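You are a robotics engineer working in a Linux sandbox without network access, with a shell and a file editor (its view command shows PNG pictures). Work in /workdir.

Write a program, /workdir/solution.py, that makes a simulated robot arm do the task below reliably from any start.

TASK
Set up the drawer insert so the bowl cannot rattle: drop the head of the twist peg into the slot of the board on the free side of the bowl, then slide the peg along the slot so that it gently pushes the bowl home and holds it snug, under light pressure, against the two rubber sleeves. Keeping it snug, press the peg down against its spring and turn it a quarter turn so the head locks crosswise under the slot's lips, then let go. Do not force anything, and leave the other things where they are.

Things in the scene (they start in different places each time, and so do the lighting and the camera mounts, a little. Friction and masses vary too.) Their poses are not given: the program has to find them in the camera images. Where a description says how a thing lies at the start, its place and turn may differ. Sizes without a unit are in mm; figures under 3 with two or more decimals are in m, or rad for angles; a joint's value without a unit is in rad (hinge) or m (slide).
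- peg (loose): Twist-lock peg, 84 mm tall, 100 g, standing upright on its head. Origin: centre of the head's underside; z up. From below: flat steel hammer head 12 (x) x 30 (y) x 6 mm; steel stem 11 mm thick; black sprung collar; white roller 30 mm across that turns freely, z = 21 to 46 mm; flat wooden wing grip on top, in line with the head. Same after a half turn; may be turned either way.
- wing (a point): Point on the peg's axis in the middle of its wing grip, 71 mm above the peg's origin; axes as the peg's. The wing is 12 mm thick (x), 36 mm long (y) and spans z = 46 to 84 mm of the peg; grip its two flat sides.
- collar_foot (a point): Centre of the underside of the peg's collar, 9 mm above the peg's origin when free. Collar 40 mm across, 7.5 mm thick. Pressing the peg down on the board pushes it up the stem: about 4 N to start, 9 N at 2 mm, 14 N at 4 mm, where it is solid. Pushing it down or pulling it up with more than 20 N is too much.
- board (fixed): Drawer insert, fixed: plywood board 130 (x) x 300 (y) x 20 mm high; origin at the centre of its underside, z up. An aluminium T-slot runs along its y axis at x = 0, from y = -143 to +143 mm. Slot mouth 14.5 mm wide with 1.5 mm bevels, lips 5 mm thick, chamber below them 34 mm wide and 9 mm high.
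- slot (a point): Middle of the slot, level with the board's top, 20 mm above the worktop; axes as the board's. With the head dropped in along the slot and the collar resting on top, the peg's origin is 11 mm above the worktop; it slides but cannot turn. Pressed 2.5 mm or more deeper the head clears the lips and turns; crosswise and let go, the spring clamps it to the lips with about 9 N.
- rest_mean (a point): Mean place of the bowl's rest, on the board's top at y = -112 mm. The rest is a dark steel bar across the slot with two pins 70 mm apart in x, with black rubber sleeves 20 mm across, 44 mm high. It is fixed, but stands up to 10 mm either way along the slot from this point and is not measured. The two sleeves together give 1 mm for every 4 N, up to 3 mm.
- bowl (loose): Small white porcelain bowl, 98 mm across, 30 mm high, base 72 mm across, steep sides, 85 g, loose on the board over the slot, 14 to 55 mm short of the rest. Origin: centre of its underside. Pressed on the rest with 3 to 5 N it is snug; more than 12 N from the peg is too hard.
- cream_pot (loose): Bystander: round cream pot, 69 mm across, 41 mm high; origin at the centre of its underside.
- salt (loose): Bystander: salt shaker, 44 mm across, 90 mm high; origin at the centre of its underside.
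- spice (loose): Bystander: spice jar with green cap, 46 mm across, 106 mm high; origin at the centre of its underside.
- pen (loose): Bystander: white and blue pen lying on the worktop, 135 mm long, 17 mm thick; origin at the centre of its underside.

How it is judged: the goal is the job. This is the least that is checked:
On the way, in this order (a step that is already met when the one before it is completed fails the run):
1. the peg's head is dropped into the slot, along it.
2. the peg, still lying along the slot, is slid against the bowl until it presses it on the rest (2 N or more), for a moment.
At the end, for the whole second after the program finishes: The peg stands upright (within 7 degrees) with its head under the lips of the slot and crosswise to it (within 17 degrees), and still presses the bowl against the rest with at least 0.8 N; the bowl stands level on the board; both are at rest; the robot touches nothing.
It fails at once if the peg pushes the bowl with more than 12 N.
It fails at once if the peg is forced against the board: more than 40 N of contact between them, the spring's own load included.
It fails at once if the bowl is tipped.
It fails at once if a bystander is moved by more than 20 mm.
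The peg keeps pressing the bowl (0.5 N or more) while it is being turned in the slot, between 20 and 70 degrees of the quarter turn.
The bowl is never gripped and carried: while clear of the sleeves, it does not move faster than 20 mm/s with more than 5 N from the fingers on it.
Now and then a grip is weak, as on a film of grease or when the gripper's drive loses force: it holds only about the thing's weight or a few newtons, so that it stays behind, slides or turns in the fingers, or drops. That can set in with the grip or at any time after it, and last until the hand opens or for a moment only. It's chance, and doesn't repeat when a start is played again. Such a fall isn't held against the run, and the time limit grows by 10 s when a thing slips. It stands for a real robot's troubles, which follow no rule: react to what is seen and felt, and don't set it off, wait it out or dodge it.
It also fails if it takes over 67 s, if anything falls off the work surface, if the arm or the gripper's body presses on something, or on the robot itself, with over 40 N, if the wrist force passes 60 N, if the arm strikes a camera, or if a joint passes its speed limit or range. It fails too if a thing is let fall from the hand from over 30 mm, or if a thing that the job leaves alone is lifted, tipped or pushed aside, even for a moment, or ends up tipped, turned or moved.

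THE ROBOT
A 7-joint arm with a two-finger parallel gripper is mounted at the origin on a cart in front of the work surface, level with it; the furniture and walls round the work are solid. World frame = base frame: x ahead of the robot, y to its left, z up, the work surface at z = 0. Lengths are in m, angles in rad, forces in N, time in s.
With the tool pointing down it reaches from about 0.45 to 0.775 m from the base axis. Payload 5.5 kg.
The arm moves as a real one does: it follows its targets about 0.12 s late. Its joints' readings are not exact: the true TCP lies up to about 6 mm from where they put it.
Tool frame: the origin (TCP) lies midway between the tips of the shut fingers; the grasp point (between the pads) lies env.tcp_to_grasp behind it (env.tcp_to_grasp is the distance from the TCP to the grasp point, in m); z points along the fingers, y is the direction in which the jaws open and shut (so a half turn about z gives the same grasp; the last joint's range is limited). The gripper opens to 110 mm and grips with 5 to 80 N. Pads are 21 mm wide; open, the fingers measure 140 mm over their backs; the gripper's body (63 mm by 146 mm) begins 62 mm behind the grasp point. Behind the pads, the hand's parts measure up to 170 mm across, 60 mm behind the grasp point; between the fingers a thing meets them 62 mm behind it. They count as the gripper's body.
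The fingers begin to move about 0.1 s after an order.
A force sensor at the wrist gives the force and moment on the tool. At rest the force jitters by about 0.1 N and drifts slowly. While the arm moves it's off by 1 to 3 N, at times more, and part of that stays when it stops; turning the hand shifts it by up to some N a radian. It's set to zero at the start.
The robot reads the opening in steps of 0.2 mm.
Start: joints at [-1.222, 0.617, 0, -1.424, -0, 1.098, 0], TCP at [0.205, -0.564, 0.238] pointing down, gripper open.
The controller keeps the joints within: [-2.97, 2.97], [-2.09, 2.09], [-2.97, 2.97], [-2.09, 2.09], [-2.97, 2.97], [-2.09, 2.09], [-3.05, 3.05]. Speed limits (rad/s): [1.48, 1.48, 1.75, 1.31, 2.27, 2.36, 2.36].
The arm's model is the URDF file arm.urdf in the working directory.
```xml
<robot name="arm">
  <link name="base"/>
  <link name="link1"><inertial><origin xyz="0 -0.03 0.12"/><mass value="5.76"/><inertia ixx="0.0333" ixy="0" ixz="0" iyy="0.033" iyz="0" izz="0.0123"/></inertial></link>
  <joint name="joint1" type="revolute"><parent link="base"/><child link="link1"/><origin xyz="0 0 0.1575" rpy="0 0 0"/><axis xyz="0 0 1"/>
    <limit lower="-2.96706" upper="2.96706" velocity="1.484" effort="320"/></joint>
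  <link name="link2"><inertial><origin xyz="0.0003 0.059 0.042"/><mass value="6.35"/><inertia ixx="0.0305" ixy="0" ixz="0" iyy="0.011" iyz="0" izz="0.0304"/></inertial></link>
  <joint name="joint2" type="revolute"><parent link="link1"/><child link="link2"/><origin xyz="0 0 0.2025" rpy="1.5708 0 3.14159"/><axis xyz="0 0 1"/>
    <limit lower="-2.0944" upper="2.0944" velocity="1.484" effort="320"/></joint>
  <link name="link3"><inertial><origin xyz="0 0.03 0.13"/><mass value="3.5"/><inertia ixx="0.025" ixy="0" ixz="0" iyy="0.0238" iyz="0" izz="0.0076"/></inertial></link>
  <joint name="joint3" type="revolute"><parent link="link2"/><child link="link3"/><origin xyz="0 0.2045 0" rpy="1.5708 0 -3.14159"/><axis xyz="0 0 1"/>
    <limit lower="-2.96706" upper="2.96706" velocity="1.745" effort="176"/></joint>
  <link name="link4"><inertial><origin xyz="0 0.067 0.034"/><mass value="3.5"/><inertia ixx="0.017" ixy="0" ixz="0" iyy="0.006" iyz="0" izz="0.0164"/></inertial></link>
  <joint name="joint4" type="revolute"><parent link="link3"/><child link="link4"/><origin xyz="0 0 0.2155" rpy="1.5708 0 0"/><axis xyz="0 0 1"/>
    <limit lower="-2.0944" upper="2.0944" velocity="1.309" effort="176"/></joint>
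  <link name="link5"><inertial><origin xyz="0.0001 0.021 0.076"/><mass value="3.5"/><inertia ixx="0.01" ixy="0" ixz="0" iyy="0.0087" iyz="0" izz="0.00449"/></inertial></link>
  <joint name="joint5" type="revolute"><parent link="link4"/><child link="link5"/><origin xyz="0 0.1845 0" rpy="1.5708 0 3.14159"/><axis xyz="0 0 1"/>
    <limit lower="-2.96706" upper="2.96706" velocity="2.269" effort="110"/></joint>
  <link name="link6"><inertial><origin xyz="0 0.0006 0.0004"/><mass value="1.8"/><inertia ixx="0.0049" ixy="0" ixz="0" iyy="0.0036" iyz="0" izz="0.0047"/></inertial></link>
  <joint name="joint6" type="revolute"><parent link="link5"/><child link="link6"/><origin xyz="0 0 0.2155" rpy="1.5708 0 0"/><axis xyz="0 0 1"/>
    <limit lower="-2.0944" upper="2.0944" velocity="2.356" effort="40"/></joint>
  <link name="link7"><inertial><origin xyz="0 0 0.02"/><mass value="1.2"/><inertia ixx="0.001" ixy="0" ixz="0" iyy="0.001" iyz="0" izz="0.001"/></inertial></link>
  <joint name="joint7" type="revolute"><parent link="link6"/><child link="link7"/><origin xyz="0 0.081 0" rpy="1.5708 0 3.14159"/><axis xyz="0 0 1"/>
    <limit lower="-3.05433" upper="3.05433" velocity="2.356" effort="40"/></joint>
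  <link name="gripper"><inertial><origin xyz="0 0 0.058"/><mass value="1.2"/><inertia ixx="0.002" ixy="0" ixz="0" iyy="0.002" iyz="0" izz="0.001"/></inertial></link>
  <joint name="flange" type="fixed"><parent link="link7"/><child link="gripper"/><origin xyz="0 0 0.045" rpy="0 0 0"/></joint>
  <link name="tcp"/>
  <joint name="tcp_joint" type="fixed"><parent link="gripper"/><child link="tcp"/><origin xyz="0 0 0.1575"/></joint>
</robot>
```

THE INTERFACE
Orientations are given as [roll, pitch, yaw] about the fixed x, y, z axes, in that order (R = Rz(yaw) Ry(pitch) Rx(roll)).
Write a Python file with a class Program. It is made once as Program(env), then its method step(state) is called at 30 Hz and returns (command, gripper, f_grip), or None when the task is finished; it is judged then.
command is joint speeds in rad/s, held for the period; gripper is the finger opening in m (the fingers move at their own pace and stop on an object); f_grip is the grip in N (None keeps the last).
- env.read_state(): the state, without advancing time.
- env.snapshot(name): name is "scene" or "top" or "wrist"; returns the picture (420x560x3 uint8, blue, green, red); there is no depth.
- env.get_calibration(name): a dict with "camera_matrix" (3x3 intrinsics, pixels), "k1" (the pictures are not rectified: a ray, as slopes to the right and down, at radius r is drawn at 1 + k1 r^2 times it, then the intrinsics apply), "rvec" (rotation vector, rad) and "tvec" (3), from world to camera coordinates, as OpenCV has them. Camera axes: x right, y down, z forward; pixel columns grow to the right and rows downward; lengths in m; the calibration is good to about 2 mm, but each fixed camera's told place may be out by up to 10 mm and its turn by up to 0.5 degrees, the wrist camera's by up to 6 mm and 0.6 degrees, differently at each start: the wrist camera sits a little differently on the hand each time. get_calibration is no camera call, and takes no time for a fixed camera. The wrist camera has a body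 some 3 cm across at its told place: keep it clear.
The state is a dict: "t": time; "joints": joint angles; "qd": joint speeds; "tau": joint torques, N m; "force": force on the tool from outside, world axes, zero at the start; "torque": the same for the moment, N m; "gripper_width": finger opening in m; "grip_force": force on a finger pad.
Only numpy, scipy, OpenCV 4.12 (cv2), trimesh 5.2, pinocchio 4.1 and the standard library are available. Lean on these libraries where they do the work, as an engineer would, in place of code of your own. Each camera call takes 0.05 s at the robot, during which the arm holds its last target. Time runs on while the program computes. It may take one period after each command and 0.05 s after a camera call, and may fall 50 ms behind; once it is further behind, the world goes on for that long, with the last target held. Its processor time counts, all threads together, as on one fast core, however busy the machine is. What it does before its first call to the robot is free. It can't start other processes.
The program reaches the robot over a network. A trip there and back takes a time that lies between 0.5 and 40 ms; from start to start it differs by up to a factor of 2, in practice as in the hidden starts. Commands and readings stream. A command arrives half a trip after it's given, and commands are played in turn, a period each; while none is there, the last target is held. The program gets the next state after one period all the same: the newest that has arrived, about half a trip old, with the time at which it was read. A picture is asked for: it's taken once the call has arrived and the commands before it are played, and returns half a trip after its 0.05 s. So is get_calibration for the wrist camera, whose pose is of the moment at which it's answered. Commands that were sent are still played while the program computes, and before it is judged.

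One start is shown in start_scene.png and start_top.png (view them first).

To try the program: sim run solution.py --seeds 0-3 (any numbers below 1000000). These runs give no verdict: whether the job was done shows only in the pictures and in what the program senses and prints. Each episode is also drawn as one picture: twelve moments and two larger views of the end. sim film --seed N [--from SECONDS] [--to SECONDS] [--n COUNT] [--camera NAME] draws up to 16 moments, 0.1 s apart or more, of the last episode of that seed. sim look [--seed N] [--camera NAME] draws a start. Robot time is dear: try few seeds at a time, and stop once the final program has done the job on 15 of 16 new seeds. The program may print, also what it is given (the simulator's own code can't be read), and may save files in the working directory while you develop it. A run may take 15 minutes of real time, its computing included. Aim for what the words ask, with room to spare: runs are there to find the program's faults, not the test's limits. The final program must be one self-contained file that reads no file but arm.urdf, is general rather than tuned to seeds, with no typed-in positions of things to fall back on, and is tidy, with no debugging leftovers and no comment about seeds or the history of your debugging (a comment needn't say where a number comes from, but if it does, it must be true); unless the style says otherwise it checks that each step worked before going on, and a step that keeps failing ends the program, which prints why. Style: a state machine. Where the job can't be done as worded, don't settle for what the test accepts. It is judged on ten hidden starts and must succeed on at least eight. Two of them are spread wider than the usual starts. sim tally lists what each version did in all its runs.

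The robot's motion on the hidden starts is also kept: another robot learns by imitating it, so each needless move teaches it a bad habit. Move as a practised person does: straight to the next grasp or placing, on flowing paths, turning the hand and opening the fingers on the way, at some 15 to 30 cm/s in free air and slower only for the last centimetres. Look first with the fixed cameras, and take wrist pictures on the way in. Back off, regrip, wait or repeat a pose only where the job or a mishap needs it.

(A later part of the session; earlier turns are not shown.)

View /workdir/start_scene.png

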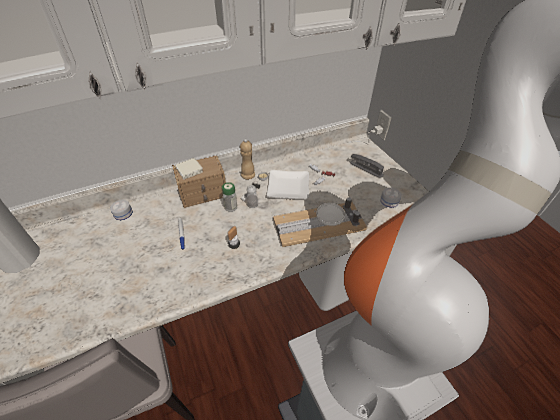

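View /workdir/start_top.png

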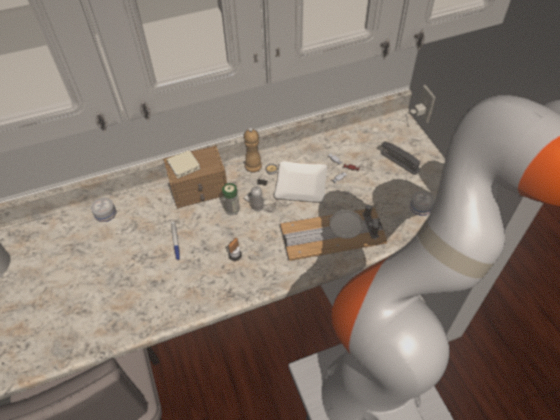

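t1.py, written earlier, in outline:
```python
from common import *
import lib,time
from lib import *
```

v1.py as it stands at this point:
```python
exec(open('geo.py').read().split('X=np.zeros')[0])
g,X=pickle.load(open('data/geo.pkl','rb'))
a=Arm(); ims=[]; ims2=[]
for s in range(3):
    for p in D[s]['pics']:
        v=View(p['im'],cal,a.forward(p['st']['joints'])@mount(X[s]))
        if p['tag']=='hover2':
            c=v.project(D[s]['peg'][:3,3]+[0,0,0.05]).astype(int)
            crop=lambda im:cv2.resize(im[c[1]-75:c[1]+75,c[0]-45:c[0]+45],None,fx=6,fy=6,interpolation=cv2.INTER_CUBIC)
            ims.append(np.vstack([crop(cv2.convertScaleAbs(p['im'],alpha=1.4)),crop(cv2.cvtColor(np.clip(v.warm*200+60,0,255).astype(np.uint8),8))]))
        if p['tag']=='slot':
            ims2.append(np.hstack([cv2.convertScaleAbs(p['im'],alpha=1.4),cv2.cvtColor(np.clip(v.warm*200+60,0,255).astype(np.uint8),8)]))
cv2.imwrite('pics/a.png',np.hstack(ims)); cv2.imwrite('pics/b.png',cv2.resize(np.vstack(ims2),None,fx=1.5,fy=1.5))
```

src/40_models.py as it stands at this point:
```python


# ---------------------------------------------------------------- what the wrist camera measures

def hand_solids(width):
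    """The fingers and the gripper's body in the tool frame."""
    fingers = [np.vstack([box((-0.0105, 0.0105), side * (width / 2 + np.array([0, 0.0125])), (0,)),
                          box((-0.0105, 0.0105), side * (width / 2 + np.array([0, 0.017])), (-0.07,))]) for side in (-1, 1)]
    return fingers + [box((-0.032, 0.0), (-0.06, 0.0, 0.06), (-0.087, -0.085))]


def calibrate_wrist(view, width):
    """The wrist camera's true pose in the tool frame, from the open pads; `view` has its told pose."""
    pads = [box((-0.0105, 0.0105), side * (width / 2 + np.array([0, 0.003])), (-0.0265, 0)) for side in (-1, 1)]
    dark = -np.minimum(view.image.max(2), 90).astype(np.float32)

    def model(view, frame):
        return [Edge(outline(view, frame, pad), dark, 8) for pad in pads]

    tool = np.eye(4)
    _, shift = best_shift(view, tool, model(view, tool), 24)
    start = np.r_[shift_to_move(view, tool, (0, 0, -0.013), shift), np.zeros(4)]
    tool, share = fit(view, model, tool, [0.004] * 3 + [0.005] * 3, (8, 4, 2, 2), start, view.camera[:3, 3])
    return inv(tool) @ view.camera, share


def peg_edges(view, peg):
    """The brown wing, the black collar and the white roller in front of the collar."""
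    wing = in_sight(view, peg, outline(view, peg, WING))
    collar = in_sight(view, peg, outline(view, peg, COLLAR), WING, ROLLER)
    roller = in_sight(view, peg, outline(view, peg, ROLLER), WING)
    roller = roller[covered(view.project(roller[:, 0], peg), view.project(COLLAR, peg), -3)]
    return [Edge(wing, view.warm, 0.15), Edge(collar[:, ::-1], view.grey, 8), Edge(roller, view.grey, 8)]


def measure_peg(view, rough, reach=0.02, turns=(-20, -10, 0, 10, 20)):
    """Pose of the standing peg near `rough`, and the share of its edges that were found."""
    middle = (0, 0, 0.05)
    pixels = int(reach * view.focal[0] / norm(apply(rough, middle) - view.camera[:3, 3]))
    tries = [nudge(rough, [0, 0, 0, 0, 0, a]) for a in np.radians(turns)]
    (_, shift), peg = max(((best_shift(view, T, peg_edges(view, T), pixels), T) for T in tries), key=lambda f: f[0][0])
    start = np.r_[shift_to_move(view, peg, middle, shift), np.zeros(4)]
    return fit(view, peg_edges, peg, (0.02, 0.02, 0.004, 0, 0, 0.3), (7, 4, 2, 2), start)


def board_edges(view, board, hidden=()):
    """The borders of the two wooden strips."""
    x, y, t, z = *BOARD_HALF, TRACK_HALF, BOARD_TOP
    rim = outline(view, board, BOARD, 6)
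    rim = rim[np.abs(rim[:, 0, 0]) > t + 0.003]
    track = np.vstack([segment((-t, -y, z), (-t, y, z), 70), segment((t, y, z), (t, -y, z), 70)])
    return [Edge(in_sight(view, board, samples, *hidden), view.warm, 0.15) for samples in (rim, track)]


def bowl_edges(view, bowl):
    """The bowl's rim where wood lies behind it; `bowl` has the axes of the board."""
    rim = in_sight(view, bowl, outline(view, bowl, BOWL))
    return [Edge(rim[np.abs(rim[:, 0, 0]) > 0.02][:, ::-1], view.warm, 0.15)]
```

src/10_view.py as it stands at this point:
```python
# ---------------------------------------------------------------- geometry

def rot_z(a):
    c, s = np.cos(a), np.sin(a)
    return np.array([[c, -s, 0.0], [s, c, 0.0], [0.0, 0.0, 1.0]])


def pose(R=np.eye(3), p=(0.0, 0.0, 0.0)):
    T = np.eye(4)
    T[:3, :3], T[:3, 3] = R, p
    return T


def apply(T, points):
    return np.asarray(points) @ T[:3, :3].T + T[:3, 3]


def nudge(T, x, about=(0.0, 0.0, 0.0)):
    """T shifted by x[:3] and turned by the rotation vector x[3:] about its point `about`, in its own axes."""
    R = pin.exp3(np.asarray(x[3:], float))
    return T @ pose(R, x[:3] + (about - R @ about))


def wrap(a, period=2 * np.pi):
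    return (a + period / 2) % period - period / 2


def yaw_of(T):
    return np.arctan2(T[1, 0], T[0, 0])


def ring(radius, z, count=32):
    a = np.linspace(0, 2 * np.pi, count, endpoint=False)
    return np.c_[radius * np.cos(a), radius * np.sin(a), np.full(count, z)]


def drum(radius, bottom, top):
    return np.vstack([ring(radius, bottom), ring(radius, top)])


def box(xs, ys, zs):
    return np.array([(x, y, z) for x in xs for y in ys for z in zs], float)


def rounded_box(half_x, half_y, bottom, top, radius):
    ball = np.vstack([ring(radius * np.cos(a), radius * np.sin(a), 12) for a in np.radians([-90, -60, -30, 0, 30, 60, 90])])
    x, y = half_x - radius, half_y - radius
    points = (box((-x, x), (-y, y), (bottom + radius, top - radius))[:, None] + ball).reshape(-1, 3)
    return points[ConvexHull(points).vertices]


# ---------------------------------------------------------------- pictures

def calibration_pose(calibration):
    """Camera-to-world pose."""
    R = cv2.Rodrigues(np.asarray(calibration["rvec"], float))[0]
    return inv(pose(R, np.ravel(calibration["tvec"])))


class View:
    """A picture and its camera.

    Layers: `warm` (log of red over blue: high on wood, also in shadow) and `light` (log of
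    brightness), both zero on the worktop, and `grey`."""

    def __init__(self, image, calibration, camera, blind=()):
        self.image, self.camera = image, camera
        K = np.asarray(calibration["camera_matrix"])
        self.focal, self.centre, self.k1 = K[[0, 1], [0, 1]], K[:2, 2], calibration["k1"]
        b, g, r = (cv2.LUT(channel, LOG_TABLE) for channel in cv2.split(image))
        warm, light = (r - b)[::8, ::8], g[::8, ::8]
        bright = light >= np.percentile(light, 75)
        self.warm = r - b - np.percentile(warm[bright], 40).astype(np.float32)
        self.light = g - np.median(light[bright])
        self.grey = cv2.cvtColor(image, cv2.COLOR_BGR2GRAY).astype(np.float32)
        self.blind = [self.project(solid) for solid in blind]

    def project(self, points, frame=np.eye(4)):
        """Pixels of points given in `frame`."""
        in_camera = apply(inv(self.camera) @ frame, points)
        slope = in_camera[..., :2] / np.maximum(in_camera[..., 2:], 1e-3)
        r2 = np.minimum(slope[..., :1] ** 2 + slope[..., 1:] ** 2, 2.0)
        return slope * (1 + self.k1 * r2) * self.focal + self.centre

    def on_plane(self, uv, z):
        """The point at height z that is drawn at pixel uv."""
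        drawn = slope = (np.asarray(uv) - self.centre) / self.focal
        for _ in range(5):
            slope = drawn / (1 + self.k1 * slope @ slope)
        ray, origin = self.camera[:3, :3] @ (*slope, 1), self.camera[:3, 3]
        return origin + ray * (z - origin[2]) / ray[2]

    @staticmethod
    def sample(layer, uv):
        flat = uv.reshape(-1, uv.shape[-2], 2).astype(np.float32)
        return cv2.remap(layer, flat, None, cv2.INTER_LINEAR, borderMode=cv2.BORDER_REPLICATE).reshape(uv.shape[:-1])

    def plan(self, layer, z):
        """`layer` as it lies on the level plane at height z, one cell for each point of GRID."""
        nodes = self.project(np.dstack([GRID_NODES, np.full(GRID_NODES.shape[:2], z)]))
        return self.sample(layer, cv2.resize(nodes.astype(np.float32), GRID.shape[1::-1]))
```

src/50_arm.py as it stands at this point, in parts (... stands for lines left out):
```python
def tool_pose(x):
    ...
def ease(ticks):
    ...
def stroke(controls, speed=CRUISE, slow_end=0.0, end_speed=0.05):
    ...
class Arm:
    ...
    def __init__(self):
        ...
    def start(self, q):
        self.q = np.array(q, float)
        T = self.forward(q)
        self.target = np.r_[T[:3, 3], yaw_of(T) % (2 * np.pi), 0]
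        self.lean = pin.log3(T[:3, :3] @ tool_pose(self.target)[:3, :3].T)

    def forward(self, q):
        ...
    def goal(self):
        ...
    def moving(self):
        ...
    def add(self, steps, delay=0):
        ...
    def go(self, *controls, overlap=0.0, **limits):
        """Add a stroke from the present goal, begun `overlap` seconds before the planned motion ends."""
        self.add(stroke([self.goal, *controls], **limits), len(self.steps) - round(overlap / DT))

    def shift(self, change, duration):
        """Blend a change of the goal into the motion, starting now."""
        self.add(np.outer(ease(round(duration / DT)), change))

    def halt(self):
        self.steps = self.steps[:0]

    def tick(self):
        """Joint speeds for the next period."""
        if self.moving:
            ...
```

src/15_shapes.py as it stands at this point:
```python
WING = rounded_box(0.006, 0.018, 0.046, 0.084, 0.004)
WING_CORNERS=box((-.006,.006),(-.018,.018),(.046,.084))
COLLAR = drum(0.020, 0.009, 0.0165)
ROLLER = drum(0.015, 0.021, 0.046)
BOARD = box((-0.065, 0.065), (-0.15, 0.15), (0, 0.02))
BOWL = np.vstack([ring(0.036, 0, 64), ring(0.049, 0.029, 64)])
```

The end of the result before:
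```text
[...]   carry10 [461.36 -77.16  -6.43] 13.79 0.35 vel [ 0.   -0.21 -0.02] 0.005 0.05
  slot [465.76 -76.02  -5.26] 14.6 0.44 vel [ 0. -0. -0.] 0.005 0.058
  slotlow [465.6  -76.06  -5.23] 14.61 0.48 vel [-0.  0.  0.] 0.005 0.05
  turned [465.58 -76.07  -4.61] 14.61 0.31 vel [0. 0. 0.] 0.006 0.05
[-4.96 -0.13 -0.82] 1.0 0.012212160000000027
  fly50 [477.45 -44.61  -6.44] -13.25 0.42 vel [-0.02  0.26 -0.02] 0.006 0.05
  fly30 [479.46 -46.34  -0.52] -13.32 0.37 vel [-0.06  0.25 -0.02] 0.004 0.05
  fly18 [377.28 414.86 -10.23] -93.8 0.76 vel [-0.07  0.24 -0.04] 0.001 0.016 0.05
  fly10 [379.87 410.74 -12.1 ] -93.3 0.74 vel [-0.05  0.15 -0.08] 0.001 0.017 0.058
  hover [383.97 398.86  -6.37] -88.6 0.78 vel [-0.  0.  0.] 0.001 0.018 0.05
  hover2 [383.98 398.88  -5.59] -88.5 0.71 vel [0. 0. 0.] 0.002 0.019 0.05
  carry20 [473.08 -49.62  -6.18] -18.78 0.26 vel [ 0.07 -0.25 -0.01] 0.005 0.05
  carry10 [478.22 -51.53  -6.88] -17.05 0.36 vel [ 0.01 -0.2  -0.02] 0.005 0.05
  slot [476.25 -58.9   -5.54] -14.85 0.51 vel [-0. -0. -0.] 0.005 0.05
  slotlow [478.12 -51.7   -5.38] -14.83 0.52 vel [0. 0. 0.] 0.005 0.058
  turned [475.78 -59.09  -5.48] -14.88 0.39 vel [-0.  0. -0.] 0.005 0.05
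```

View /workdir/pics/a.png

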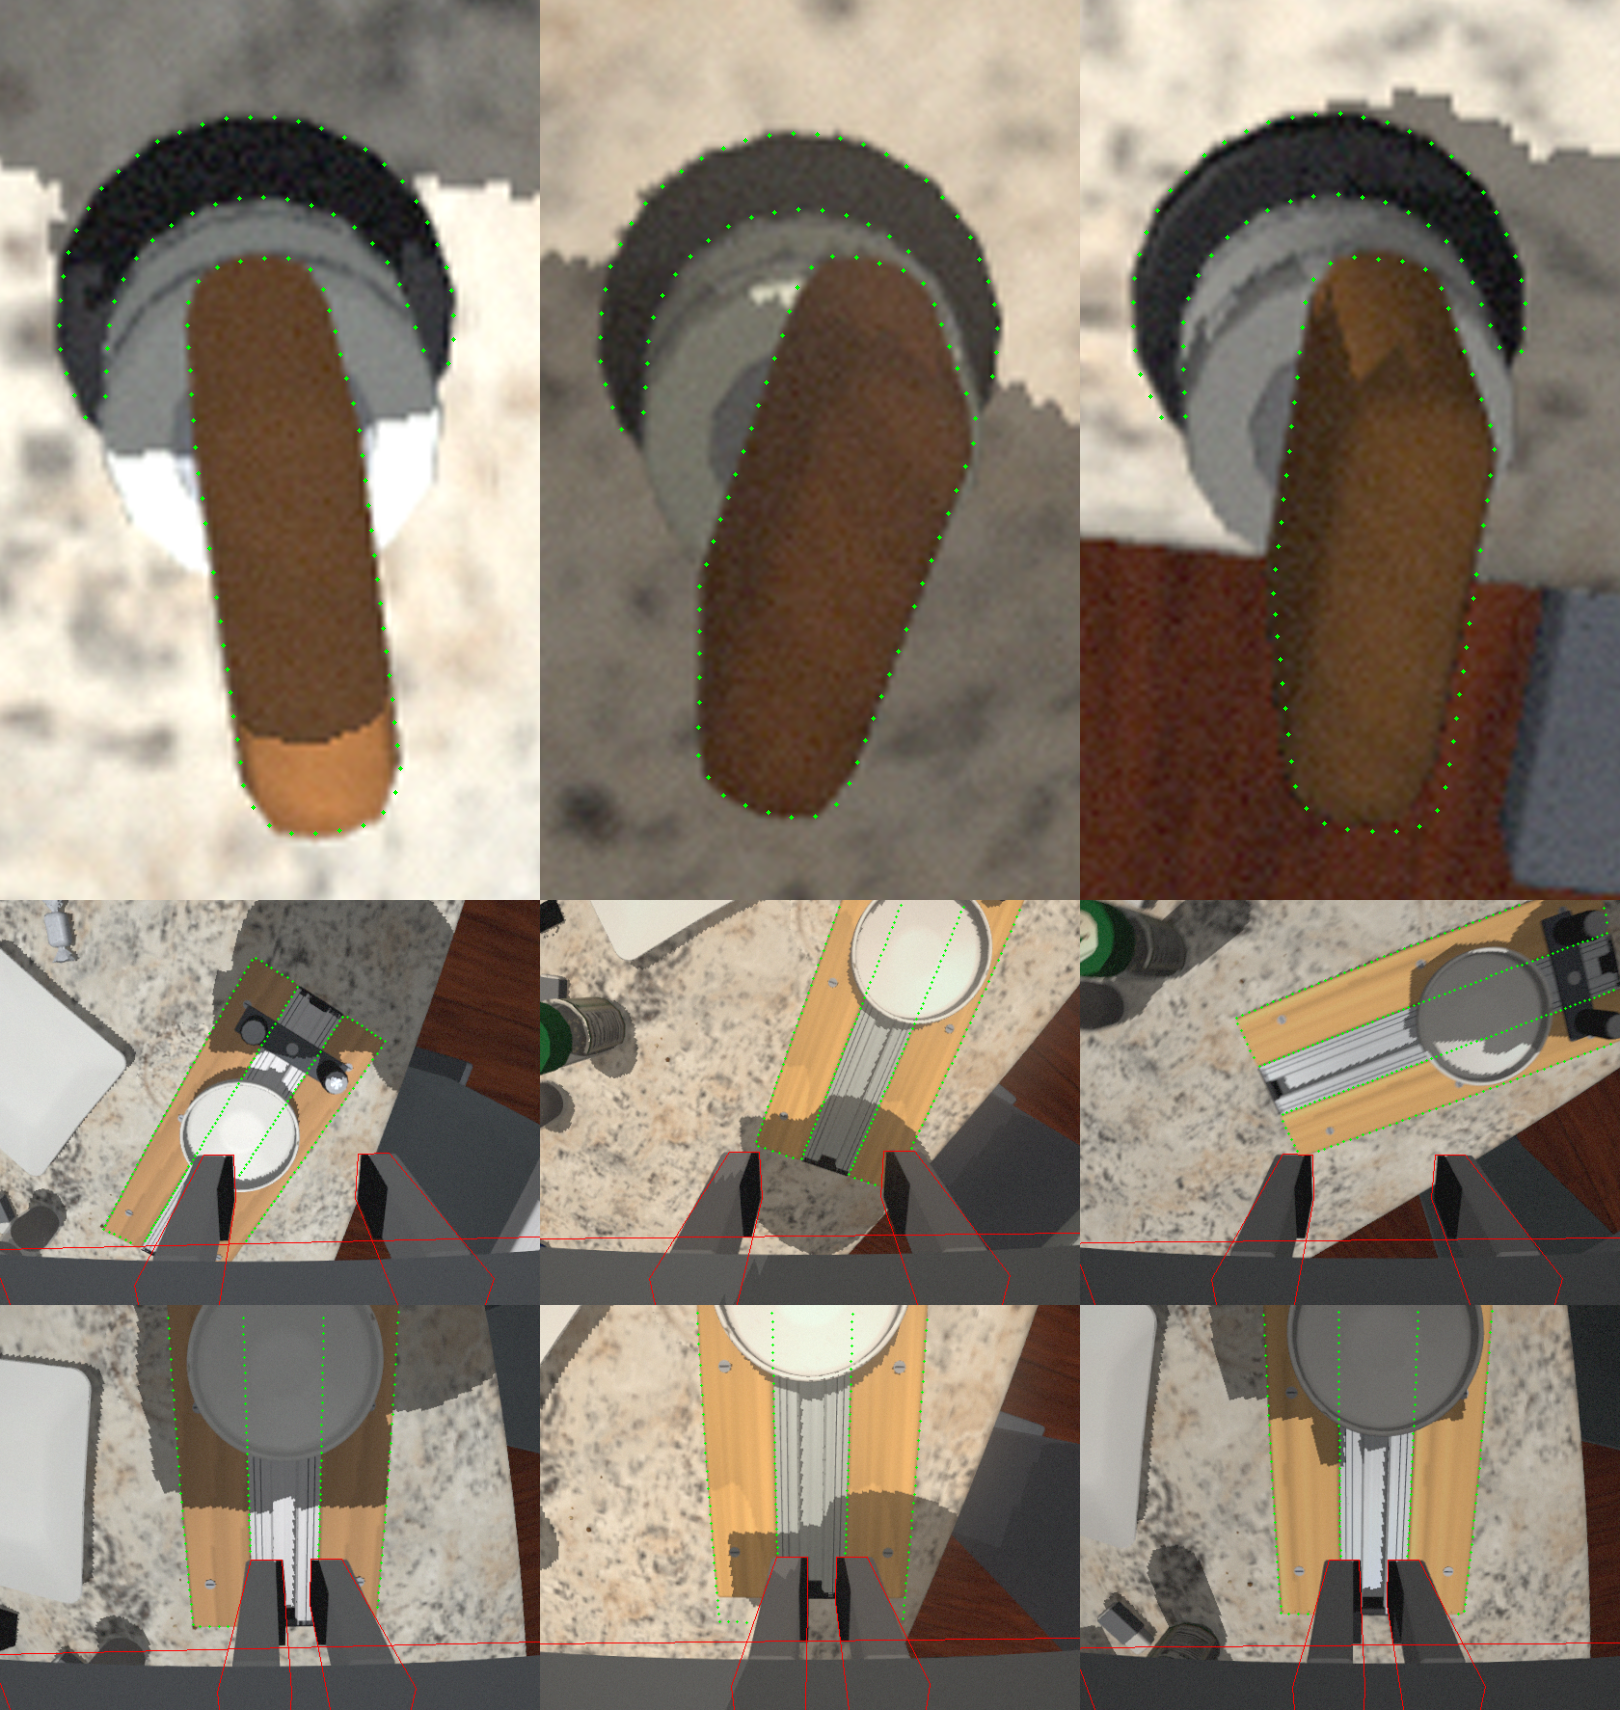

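```bash
cd /workdir; cat > t2.py <<'E'
from t1 import *
ims=[]
for s,tag,y0 in((0,'fly50',-0.16),(2,'fly50',-0.16),(0,'slotlow',-0.02)):
    p=D[s]['pics'][0]; M,sh=calibrate_wrist(View(p['im'],cal,M0),p['st']['gripper_width'])
    p=[p for p in D[s]['pics'] if p['tag']==tag][0]
    T=a.forward(D[s]['log'][p['n']]['joints']); v=View(p['im'],cal,T@M,[apply(T,h) for h in hand_solids(p['st']['gripper_width'])])
    B,sh=fit(v,board_edges,D[s]['board'],(.01,.01,.005,.0,.0,.05),(25,10,4,2)); print(B[:3,3]*1e3)
    xs=np.arange(-.075,.075,.00025); ys=np.arange(y0,y0+0.18,.00025); X,Y=np.meshgrid(xs,ys)
    r=[]
    for z in ((0.026,0.064) if y0<-.1 else (0.02,0.05)):
        uv=v.project(np.dstack([X,Y,0*X+z]),B).astype(np.float32); o=cv2.convertScaleAbs(cv2.remap(p['im'],uv,None,cv2.INTER_CUBIC),alpha=2)
        for k in range(-7,8): cv2.line(o,(300+40*k,0),(300+40*k,720 if k==0 else 15),(0,255,0))
        for k in range(18): cv2.line(o,(0,40*k),(15,40*k),(0,255,0)); cv2.putText(o,str(round(y0*1e3+10*k)),(16,40*k+4),0,0.4,(0,255,0))
        r.append(o)
    ims.append(np.vstack(r))
    if y0>-.1:
        for y in(0.05,0.07,0.1):
            uv=v.project(np.c_[xs,0*xs+y,0*xs+0.02],B); w=cv2.GaussianBlur(v.sample(cv2.blur(v.warm,(1,9)),uv),(0,0),1).ravel(); k=np.nonzero(np.diff(w>0.27))[0]; print(xs[k]*1e3+0.125)
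cv2.imwrite('pics/a.png',np.hstack(ims))
E
python t2.py
```

View /workdir/pics/a.png

```text
[487.09 -85.13  -5.57]
[476.48 -58.38  -5.5 ]
[485.08 -86.65  -5.39]
[-64.62 -22.87  22.63  64.88]
[-64.87 -22.62  22.63  64.88]
[-64.87 -41.87  25.63  64.88]
```

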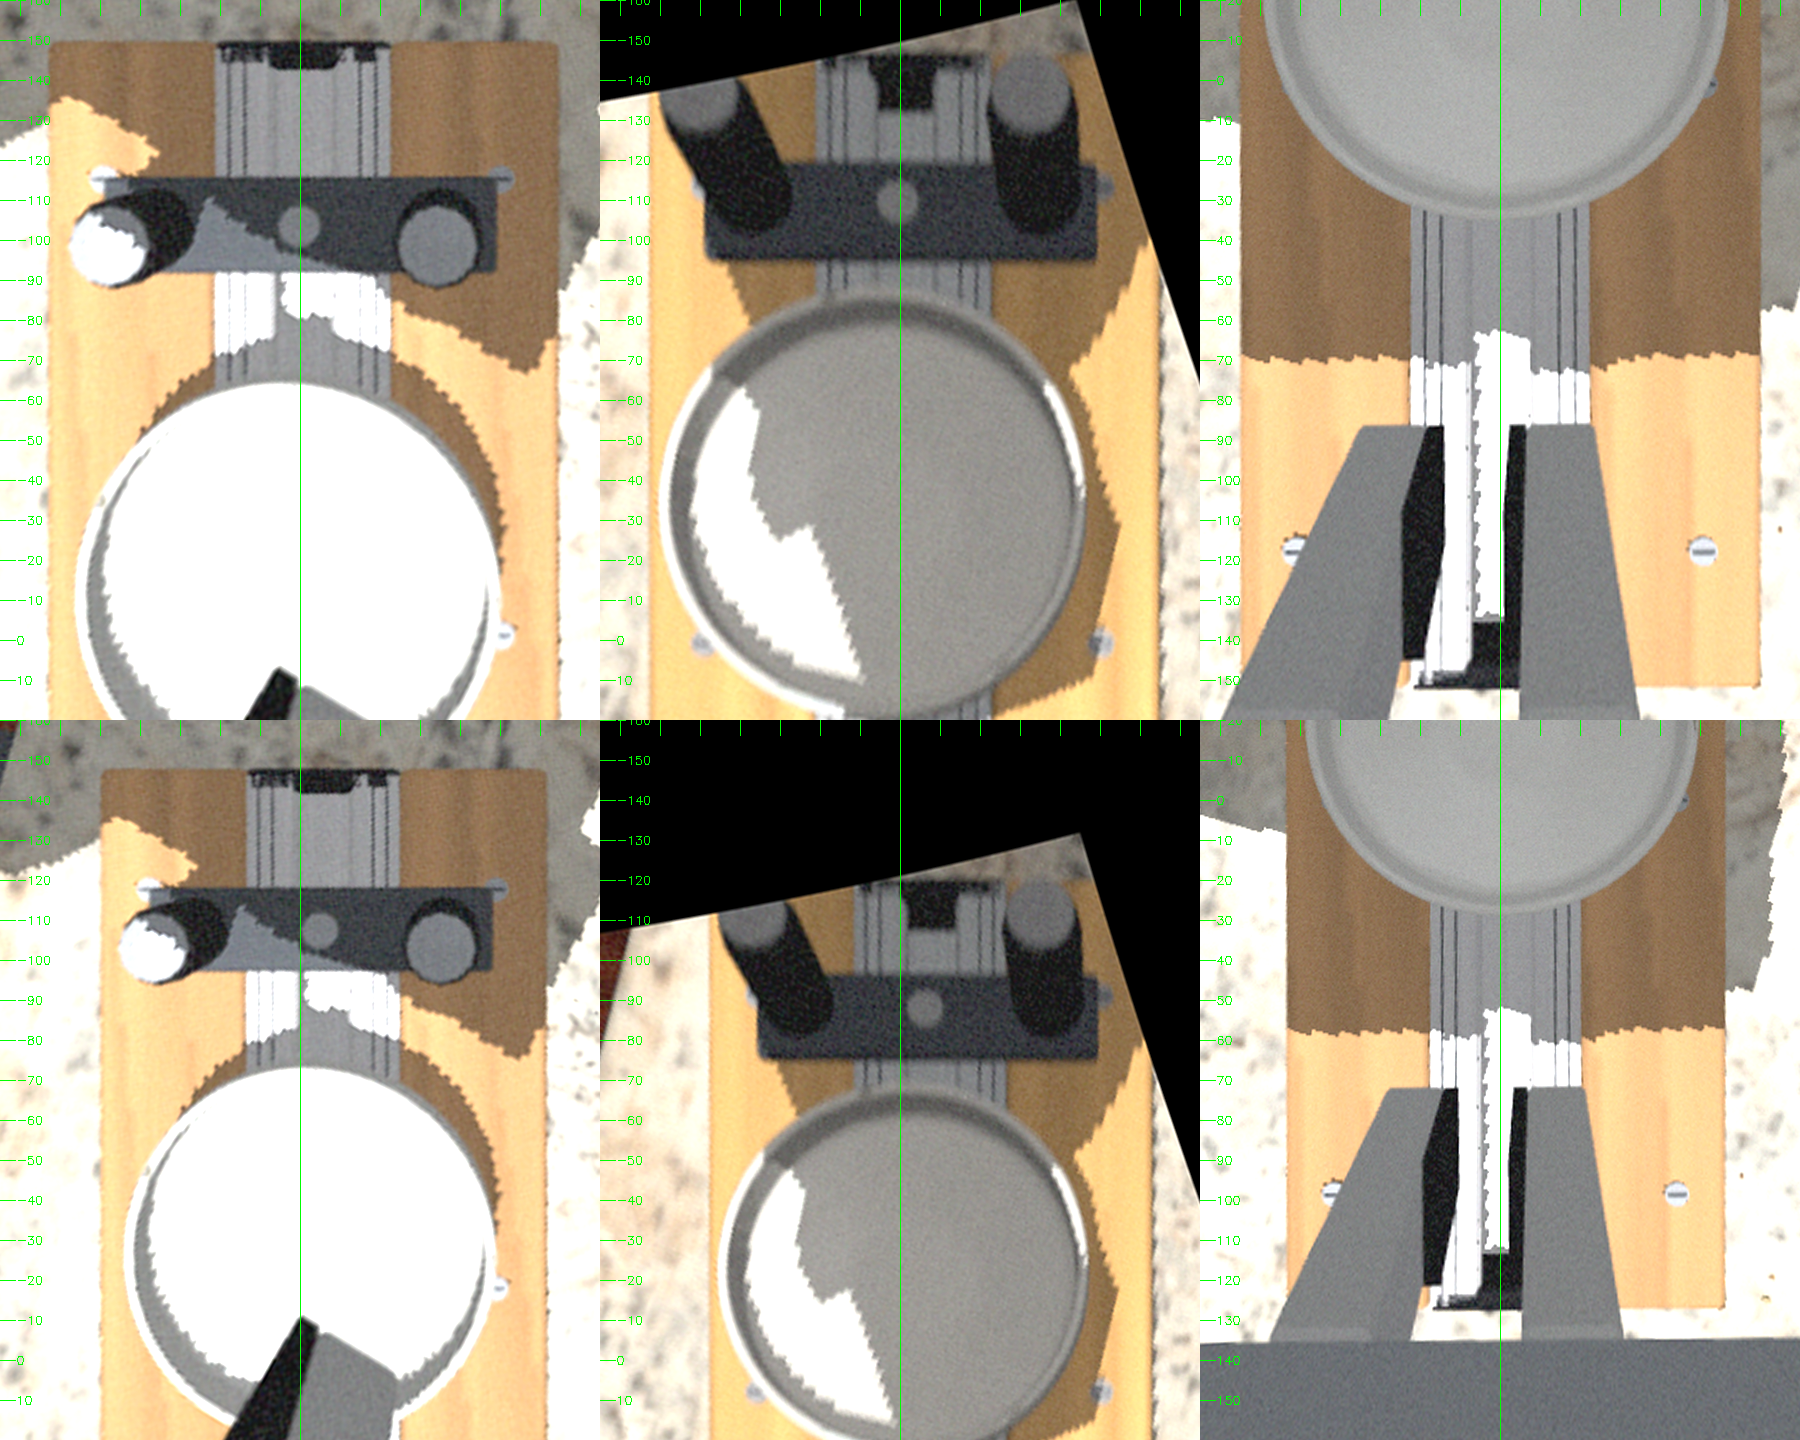

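```bash
cd /workdir; cat > src/00_head.py <<'E'
"""Drop the twist peg into the board's slot, push the bowl snug on its rest, and lock the peg.

States: survey -> reach -> grasp -> carry -> insert -> push -> press -> turn -> release.
The fixed cameras give rough poses. The wrist camera, calibrated on the finger pads, gives the fine
ones on the way in, and shows whether the peg has slipped. Contact moves are led by the wrist force.
Units: m, rad, N, s.
"""
from collections import Counter, deque, namedtuple

import cv2
import numpy as np
import pinocchio as pin
from numpy.linalg import inv, norm
from scipy.interpolate import BSpline, CubicHermiteSpline
from scipy.spatial import ConvexHull

cv2.setNumThreads(1)

# Board frame: the slot runs along y, and the rest is at its -y end.
BOARD_HALF = np.array([0.065, 0.150])
BOARD_TOP = 0.020
TRACK_HALF = 0.0226
REST_Y = -0.112
BOWL_RADIUS = 0.049
BOWL_TO_REST = np.sqrt((BOWL_RADIUS + 0.010) ** 2 - 0.035 ** 2)  # centre to centre, touching both sleeves
PEG_TO_BOWL = BOWL_RADIUS + 0.015
SEATED_Z = 0.011             # the peg's origin with the collar resting on the board
WING_Z = 0.066               # middle of the wing above the peg's origin
SLEEVE_RATE = 4000.0         # N/m
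SPRING_RATE = 2500.0

# How the job is done.
GRASP_Z = 0.055              # fingertips above the peg's origin
OPENING = 0.045
GRIP = 40.0
CARRY_Z = 0.048
SNUG_FORCE = 4.0
PRESS_FORCE = 12.0
MAX_VISITS = 4               # of one state, before the program gives up

# Motion.
DT = 1 / 30
CRUISE = 0.28
TURN_RATE = 1.4
ACCELERATION = 0.7
FORCE_TIME = 0.3             # time constant of the force-led moves
JOINT_EASE = np.array([1, 1, 0.1, 1, 1, 1, 1])  # keeps the elbow up

# Pictures.
CAMERA_TIME = 0.05
EDGE_NOISE = 0.7             # pixels
LOG_TABLE = np.log(np.arange(256, dtype=np.float32) + 12)
CELL = 0.003                 # GRID covers the worktop within the arm's reach
GRID = np.dstack(np.meshgrid(0.30 + CELL * np.arange(160), -0.54 + CELL * np.arange(380), indexing="ij"))
GRID_NODES = cv2.resize(GRID, None, fx=0.25, fy=0.25)


E
cat > src/15_shapes.py <<'E'
# ---------------------------------------------------------------- shapes, as convex solids

WING = rounded_box(0.006, 0.018, 0.046, 0.084, 0.0035)
COLLAR = drum(0.020, 0.009, 0.0165)
ROLLER = drum(0.015, 0.021, 0.046)
BOARD = box((-0.065, 0.065), (-0.150, 0.150), (0, BOARD_TOP))
BOWL = np.vstack([ring(0.036, BOARD_TOP, 64), ring(BOWL_RADIUS, BOARD_TOP + 0.028, 64)])
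BAR = box((-0.049, 0.049), (-0.011, 0.011), (BOARD_TOP, BOARD_TOP + 0.003))
SLEEVES = [drum(0.010, BOARD_TOP + 0.003, BOARD_TOP + 0.044) + (x, 0, 0) for x in (-0.035, 0.035)]
HELD = pose([[0, 1, 0], [1, 0, 0], [0, 0, -1]], (0, 0, GRASP_Z))  # the peg in the tool frame


# ---------------------------------------------------------------- what the fixed cameras find

E
sed -i 's/WING_CORNERS/WING/' src/20_coarse.py
python - <<'E'
s=open('src/40_models.py').read()
s=s[:s.index('def board_edges')]
s=s.replace("box((-0.032, 0.0), (-0.06, 0.0, 0.06), (-0.087, -0.085))","box((-0.031, 0.0), (-0.045, 0.045), (-0.087,))")
s+='''def measure_held(view, tool, held):
    """Pose in the tool frame of the gripped peg, last known as `held`, and the share of its edges found."""
    peg, share = fit(view, peg_edges, tool @ held, (0.001, 0.002, 0.002, 0, 0, 0), (5, 3, 2, 2))
    return inv(tool) @ peg, share


def board_edges(view, board, hidden):
    """The borders of the two wooden strips."""
    y, t, z = BOARD_HALF[1], TRACK_HALF, BOARD_TOP
    rim = outline(view, board, BOARD, 6)
    rim = rim[np.abs(rim[:, 0, 0]) > t + 0.003]
    track = np.vstack([segment((-t, -y, z), (-t, y, z), 70), segment((t, y, z), (t, -y, z), 70)])
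    return [Edge(in_sight(view, board, samples, *hidden), view.warm, 0.15) for samples in (rim, track)]


def bowl_edges(view, bowl):
    """The bowl's rim where wood lies behind it."""
    rim = in_sight(view, bowl, outline(view, bowl, BOWL))
    return [Edge(rim[np.abs(rim[:, 0, 0]) > 0.018][:, ::-1], view.warm, 0.15)]


def rest_edges(view, rest):
    """The dark bar against the track, and the bar and the sleeves against the wood."""
    bar = in_sight(view, rest, outline(view, rest, BAR, 2), *SLEEVES)[:, ::-1]
    on_track = np.abs(bar[:, 0, 0]) < TRACK_HALF
    sleeves = in_sight(view, rest, np.vstack([outline(view, rest, s, 3) for s in SLEEVES]), BAR)[:, ::-1]
    return [Edge(bar[on_track], view.grey, 8), Edge(np.vstack([bar[~on_track], sleeves]), view.warm, 0.15)]


def measure_board(view, rough, bowl_y, reaches):
    hidden = [BOWL + (0, bowl_y, 0)]
    return fit(view, lambda v, board: board_edges(v, board, hidden), rough, (0.01, 0.01, 0.005, 0, 0, 0.04), reaches)


def measure_on_board(view, board, model, y, reach):
    """Place (x, y) on the board of a thing that is within `reach` of (0, y), and the share of its edges found."""
    rough = board @ pose(p=(0, y, 0))
    places = [(0, dy, 0) for dy in np.arange(-reach, reach + 1e-6, 0.003)]
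    edges = model(view, rough)
    pixels = view.project(np.add(places, (0, 0, 0.035)), rough) - view.project(np.array([0, 0, 0.035]), rough)
    _, shift = best_shift(view, rough, edges, int(np.abs(pixels).max()) + 4)
    start = np.r_[shift_to_move(view, rough, (0, 0, 0.035), shift), np.zeros(4)]
    found, share = fit(view, model, rough, (0.01, 0.03, 0, 0, 0, 0), (6, 3, 2), start)
    return (inv(board) @ found)[:2, 3], share


# ---------------------------------------------------------------- motion

'''
s=s.replace('''    places = [(0, dy, 0) for dy in np.arange(-reach, reach + 1e-6, 0.003)]
    edges = model(view, rough)
    pixels = view.project(np.add(places, (0, 0, 0.035)), rough) - view.project(np.array([0, 0, 0.035]), rough)
    _, shift = best_shift(view, rough, edges, int(np.abs(pixels).max()) + 4)
''','''    _, shift = best_shift(view, rough, model(view, rough), view.span(reach, rough[:3, 3]))
''')
s=s.replace('''    pixels = int(reach * view.focal[0] / norm(apply(rough, middle) - view.camera[:3, 3]))
''','''    pixels = view.span(reach, apply(rough, middle))
''')
open('src/40_models.py','w').write(s)
s=open('src/10_view.py').read()
s=s.replace('''    def on_plane(''','''    def span(self, length, point):
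        """Pixels taken up by `length` at `point`."""
        return int(np.ceil(length * self.focal[0] / norm(point - self.camera[:3, 3])))

    def on_plane(''')
open('src/10_view.py','w').write(s)
s=open('src/50_arm.py').read()
s=s.replace("        self.lean = pin.log3(T[:3, :3] @ tool_pose(self.target)[:3, :3].T)\n","")
s=s.replace('''    def halt(self):''','''    def creep(self, velocity):
        """Add one period of motion at `velocity`."""
        self.add(np.r_[velocity, 0, 0][None] * DT)

    def halt(self):''')
open('src/50_arm.py','w').write(s)
E
cat > src/60_program.py <<'E'


# ---------------------------------------------------------------- the state machine

class Failure(Exception):
    """The job can't go on; the text says why."""


class Program:
    """Each state is a generator that yields once a period and returns the next state."""

    def __init__(self, env):
        self.env = env
        self.arm = Arm()
        self.opening = 0.110
        self.forces = deque(maxlen=15)
        self.tare = np.zeros(3)
        self.held = HELD
        self.machine = self.run()

    def step(self, state):
        self.state = state
        self.forces.append(np.array(state["force"]))
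        try:
            next(self.machine)
        except StopIteration:
            return None
        return self.arm.tick(), self.opening, GRIP

    def run(self):
        state, visits = self.survey, Counter()
        try:
            while state:
                self.name = state.__name__
                visits[self.name] += 1
                if visits[self.name] > MAX_VISITS:
                    raise Failure("this step keeps failing")
                state = yield from state()
        except Failure as failure:
            print(f"Stopped in '{self.name}': {failure}")

    # ------------------------------------------------------------ sensing

    def look(self):
        """A wrist picture, and the tool's pose at the moment it was taken."""
        before = self.env.read_state()
        image = self.env.snapshot("wrist")
        after = self.env.read_state()
        joints = CubicHermiteSpline(*([s[key] for s in (before, after)] for key in ("t", "joints", "qd")))
        tool = self.arm.forward(joints(max(after["t"] - CAMERA_TIME, before["t"])))
        hand = [apply(tool, solid) for solid in hand_solids(after["gripper_width"])]
        return View(image, self.lens, tool @ self.mount, hand), tool

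    def felt(self, samples=2):
        """Force on the tool in the board's axes, less the tare."""
        return (np.mean(list(self.forces)[-samples:], axis=0) - self.tare) @ self.board[:3, :3]

    def peg_on_board(self):
        """Where the gripped peg's origin is now, in the board's frame."""
        return (inv(self.board) @ self.arm.forward(self.state["joints"]) @ self.held)[:3, 3]

    # ------------------------------------------------------------ aiming

    def holding_at(self, point, yaw):
        """Hand coordinates that hold the peg upright with its origin at `point`."""
        x = np.r_[0, 0, 0, yaw, np.arctan2(-self.held[0, 2], -self.held[2, 2])]
        x[:3] = point - apply(tool_pose(x), self.held[:3, 3])
        return x

    def over_slot(self, y, z, turned=0.0):
        """Hand coordinates that hold the peg on the slot's line, with the camera on the bowl's side."""
        yaw = np.pi + wrap(yaw_of(self.board) - np.pi / 2)
        return self.holding_at(apply(self.board, (0, y, z)), yaw + turned)

    def at_peg(self, above, near_yaw):
        """Hand coordinates `above` the grasp of the standing peg."""
        yaw = near_yaw + wrap(yaw_of(self.peg) + np.pi / 2 - near_yaw, np.pi)
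        return np.r_[apply(self.peg, (0, 0, GRASP_Z + above)), yaw, 0]

    def creep(self, x=0.0, y=0.0, z=0.0):
        self.arm.creep(self.board[:3, :3] @ (x, y, z))

    def finish(self, wait=0.0, early=0.0):
        """Play the planned motion up to `early` seconds before its end, then wait."""
        while len(self.arm.steps) > round(early / DT):
            yield
        for _ in range(round(wait / DT)):
            yield

    # ------------------------------------------------------------ states

    def survey(self):
        """Find the board and the peg with the fixed cameras, and calibrate the wrist camera."""
        views = []
        for name in ("top", "scene"):
            calibration = self.env.get_calibration(name)
            views.append(View(self.env.snapshot(name), calibration, calibration_pose(calibration)))
        self.board = find_board(views)
        if self.board is None:
            raise Failure("the board is not to be seen")
        self.peg = find_peg(views, self.board)
        if self.peg is None:
            raise Failure("the peg is not to be seen")
        self.arm.start(self.state["joints"])
        self.lens = self.env.get_calibration("wrist")
        told = inv(self.arm.forward(self.state["joints"])) @ calibration_pose(self.lens)
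        self.mount, share = calibrate_wrist(View(self.env.snapshot("wrist"), self.lens, told), self.state["gripper_width"])
        if share < 0.6:
            raise Failure("the finger pads are not to be seen in the wrist picture")
        yield
        return self.reach

    def reach(self):
        """Swing over the board to the peg, measuring the bowl and its rest on the way."""
        start = self.arm.target
        bearing = np.arctan2(self.peg[1, 3], self.peg[0, 3])
        hover = self.at_peg(0.050, bearing + np.radians(110))
        # The hand starts beside a wall: it leaves sideways, and turns only once it is clear.
        self.arm.go(start + (0, 0.12, 0, 0, 0), (0.46, -0.27, 0.20, start[3], 0),
                    (0.50, 0.05, 0.17, (start[3] + hover[3]) / 2, 0), hover + (0, 0, 0.05, 0, 0), hover)
        middle = apply(self.board, (0, REST_Y + 0.04, 0.03))
        ahead = self.arm.target + np.cumsum(self.arm.steps, axis=0)
        seen = np.array([apply(inv(tool_pose(x) @ self.mount), middle) for x in ahead])
        for _ in range(np.argmin(norm(seen[:, :2] / seen[:, 2:] - (0, -0.15), axis=1)) + 4):
            yield
        view, _ = self.look()
        self.opening = OPENING
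        bowl_y = REST_Y + BOWL_TO_REST + 0.035
        self.board, share = measure_board(view, self.board, bowl_y, (24, 12, 5, 2))
        (_, self.bowl_y), bowl_share = measure_on_board(view, self.board, bowl_edges, bowl_y, 0.035)
        yield
        (_, rest_y), rest_share = measure_on_board(view, self.board, rest_edges, REST_Y, 0.012)
        self.gap = self.bowl_y - BOWL_TO_REST - rest_y
        NOTE("flyover", share, bowl_share, rest_share, self.bowl_y, rest_y, self.gap)
        yield from self.finish(early=0.45)
        return self.grasp

    def grasp(self):
        """Home in on the wing with two wrist pictures, and grip it."""
        yaw = self.arm.goal[3]
        view, _ = self.look()
        self.peg, share = measure_peg(view, self.peg)
        NOTE("peg", share, self.peg[:3, 3], yaw_of(self.peg))
        self.arm.shift(self.at_peg(0.050, yaw) - self.arm.goal, 0.5)
        self.arm.go(self.at_peg(0, yaw), speed=0.08, overlap=0.25)
        while self.arm.target[2] > self.peg[2, 3] + 0.088:
            yield
        view, _ = self.look()
        self.peg, share = measure_peg(view, self.peg, 0.004, (0,))
        NOTE("peg", share, self.peg[:3, 3], yaw_of(self.peg))
        self.arm.shift(self.at_peg(0, yaw) - self.arm.goal, 0.3)
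        yield from self.finish(early=0.1)
        self.opening = 0.0
        while self.state["grip_force"] < 0.7 * GRIP:
            yield
        self.held = HELD
        return self.carry

    def carry(self):
        """Lift the peg and bring it over the slot, a little short of the bowl."""
        here = self.arm.goal
        y = self.bowl_y + PEG_TO_BOWL + 0.010
        entry = self.over_slot(y, BOARD_TOP + 0.004)
        up, over = here + (0, 0, CARRY_Z, 0, 0), self.over_slot(y, CARRY_Z + 0.008)
        self.arm.go(here + (0, 0, 0.035, 0, 0), up + (0, 0, 0.006, 0, 0), 0.75 * up + 0.25 * over, 0.2 * up + 0.8 * over,
                    over, (over + entry) / 2, entry, slow_end=0.02, end_speed=0.04)
        while norm(self.arm.goal[:3] - self.arm.target[:3]) > 0.016:
            yield
        view, tool = self.look()
        self.held, held_share = measure_held(view, tool, self.held)
        view.blind += [view.project(solid, tool @ self.held) for solid in (COLLAR, ROLLER, WING)]
        self.board, share = measure_board(view, self.board, self.bowl_y, (10, 5, 2))
        (_, self.bowl_y), bowl_share = measure_on_board(view, self.board, bowl_edges, self.bowl_y, 0.006)
        NOTE("slot", held_share, share, bowl_share, self.held[:3, 3], self.board[:3, 3], self.bowl_y)
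        self.arm.shift(self.over_slot(self.bowl_y + PEG_TO_BOWL + 0.010, BOARD_TOP + 0.004) - self.arm.goal, 0.35)
        yield from self.finish(early=0.15)
        return self.insert

    def insert(self):
        """Lower the head through the slot's mouth until the collar meets the board."""
        for _ in range(10):
            self.creep(z=-0.012)
            yield
        self.tare = np.mean(list(self.forces)[-5:], axis=0)
        while self.felt()[2] < 2.0:
            z = self.peg_on_board()[2]
            if z < SEATED_Z - 0.004:
                raise Failure("no board")
            self.creep(z=-0.012 if z > SEATED_Z + 0.003 else -0.004)
            yield
        NOTE("seated", self.peg_on_board())
        self.arm.shift((0, 0, 0.0012, 0, 0), 0.2)
        return self.push

    def push(self):
        """Slide the peg along the slot until it presses the bowl on the rest."""
        home = self.bowl_y - self.gap + PEG_TO_BOWL
        steady = 0
        while steady < 4:
            left = self.peg_on_board()[1] - home
            lack = SNUG_FORCE - self.felt()[1]
            if left < -0.008:
                raise Failure("no rest")
            speed = lack / SLEEVE_RATE / FORCE_TIME
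            if lack > 2:
                speed = max(speed, min(0.018, (left - 0.002) / FORCE_TIME))
            self.creep(y=-speed)
            steady = steady + 1 if abs(lack) < 0.4 else 0
            yield
        view, tool = self.look()
        self.held, share = measure_held(view, tool, self.held)
        NOTE("snug", share, self.held[:3, 3], self.peg_on_board(), home)
        return self.press

    def press(self):
        """Press the peg down against its spring until the head is below the lips."""
        steady = 0
        while steady < 3:
            lack = PRESS_FORCE - self.felt()[2]
            if self.peg_on_board()[2] < SEATED_Z - 0.006:
                raise Failure("no spring")
            self.creep(z=-min(0.006, lack / SPRING_RATE / FORCE_TIME))
            steady = steady + 1 if abs(lack) < 0.5 else 0
            yield
        NOTE("pressed", self.peg_on_board())
        return self.turn

    def turn(self):
        """Turn the peg a quarter turn about its own axis."""
        point, yaw = apply(tool_pose(self.arm.goal), self.held[:3, 3]), self.arm.goal[3]
        path = [self.holding_at(point, yaw + a) for a in np.pi / 2 * np.r_[0, np.cumsum(ease(54))]]
        self.arm.add(np.diff(path, axis=0))
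        yield from self.finish(wait=0.3)
        self.look()
        return self.release

    def release(self):
        """Let the head come up against the lips, open the hand and lift it away."""
        for _ in range(30):
            if self.felt()[2] < 5.0:
                break
            self.creep(z=0.003)
            yield
        self.opening = 0.030
        while self.state["gripper_width"] < 0.018:
            yield
        self.arm.go(self.arm.goal + (0, 0, 0.055, 0, 0), speed=0.15)
        yield from self.finish(wait=0.2)
        self.look()
        return None
E
cat > dev_tail.py <<'E'

import pickle, time
np.set_printoptions(precision=4, suppress=True, linewidth=150)
_P = Program
def NOTE(*a):
    print('%.2f' % _P.me.state['t'], *[np.round(x, 4) if not isinstance(x, str) else x for x in a]); _P.me.notes.append((_P.me.state['t'],) + a)
class Spy:
    def __init__(s, env, p): s.e, s.p = env, p
    def __getattr__(s, n): return getattr(s.e, n)
    def snapshot(s, n):
        im = s.e.snapshot(n)
        s.p.raw.append((n, im, s.e.read_state(), s.e.get_calibration(n) if n != 'wrist' else None)); return im
class Program(_P):
    def __init__(s, env):
        _P.me = s; s.log = []; s.pics = []; s.raw = []; s.notes = []; s.last = None
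        _P.__init__(s, Spy(env, s))
    def look(s):
        v, T = _P.look(s)
        s.pics.append(dict(tag=s.name, im=v.image, tool=T, st=s.env.read_state(), **{k: np.copy(getattr(s, k)) for k in ('board', 'peg', 'held', 'bowl_y') if getattr(s, k, None) is not None}))
        return v, T
    def step(s, st):
        try: r = _P.step(s, st)
        except Exception:
            import traceback; print(traceback.format_exc()); r = None
        if s.name != s.last: print('%.2f ->' % st['t'], s.name); s.last = s.name
        if s.arm.q is not None: s.log.append(dict(st, qc=s.arm.q.copy(), x=s.arm.target.copy(), tag=s.name, w=s.opening, tare=s.tare))
        if r is None:
            name = '%06d' % (abs(s.env.get_calibration('top')['rvec'][0]) * 1e9 % 1e6); print('name', name)
            pickle.dump(dict(log=s.log, pics=s.pics, raw=[r for r in s.raw if r[0] != 'wrist'] + [r for r in s.raw if r[0] == 'wrist'][:1], notes=s.notes, **{k: getattr(s, k, None) for k in ('lens', 'mount', 'board', 'held')}), open('data/r_%s.pkl' % name, 'wb'))
        return r
E
cat > go.sh <<'E'
#!/bin/bash
# usage: go.sh seeds [extra tail]
cd /workdir; cat src/* > lib.py; cat lib.py dev_tail.py $2 > dev.py
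sim run dev.py --seeds $1 > last.log; cat last.log | grep -v "^  printed\|drawn, pic" | sed 's/(forces smoothed.*limit)//'; grep "drawn" last.log | sed 's/.*pics.//' | tr '\n' ' '
python - <<'F'
import re,os
for b in re.split(r'(?m)^(?=seed \d+:)',open('last.log').read()):
    m=re.search(r'seed (\d+):.*?name (\d+)',b,re.S)
    if m: os.rename('data/r_%s.pkl'%m[2],'data/r%s.pkl'%m[1])
F
E
chmod +x go.sh; ./go.sh 0-1
```

```text
seed 0: ran (19.47 s, 0.16 s of it while the program computed)
  peaks : {'wrist_N': 11.73, 'joint_speed': 0.68}
    0.00 -> survey
    0.34 -> reach
    2.67 flyover 0.5479 0.5342 0.57 -0.022 -0.1048 0.0352
    3.73 peg 0.9268 [ 0.3916  0.2278 -0.0093] 0.0218
    3.73 -> grasp
    4.38 peg 0.931 [ 0.3918  0.2252 -0.0075] -0.0087
    5.10 -> carry
    6.80 slot 0.9268 0.8352 0.45 [-0.0005 -0.0002  0.0528] [ 0.4858 -0.0851 -0.0054] -0.0212
    7.22 -> insert
    8.68 seated [-0.0001  0.0528  0.0108]
    8.68 -> push
    13.52 snug 0.4634 [-0.0005 -0.0002  0.0526] [-0.      0.0062  0.0118] 0.0076
    13.52 -> press
    14.47 pressed [0.0001 0.0062 0.0084]
    14.47 -> turn
    16.57 -> release
    name 545364
seed 1: ran (19.84 s, 0.16 s of it while the program computed)
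  peaks : {'wrist_N': 12.12, 'joint_speed': 0.68}
    0.00 -> survey
    0.35 -> reach
    2.70 flyover 0.5773 0.7273 0.5437 -0.0398 -0.1128 0.0255
    4.27 peg 0.9464 [ 0.4777  0.385  -0.0045] 0.641
    4.27 -> grasp
    4.92 peg 0.9286 [ 0.4769  0.3851 -0.0082] 0.6857
    5.63 -> carry
    7.90 slot 0.8889 0.8539 0.5204 [-0.0005 -0.0002  0.0519] [ 0.4711 -0.095  -0.0054] -0.0392
    8.32 -> insert
    9.48 seated [0.     0.0348 0.0121]
    9.48 -> push
    13.92 snug 0.4938 [-0.0002 -0.0002  0.0526] [-0.0001 -0.0038  0.0121] -0.0007
    13.92 -> press
    14.84 pressed [-0.     -0.0039  0.0087]
    14.84 -> turn
    16.94 -> release
    name 877247
2 run
film_27_0.png film_27_1.png
```

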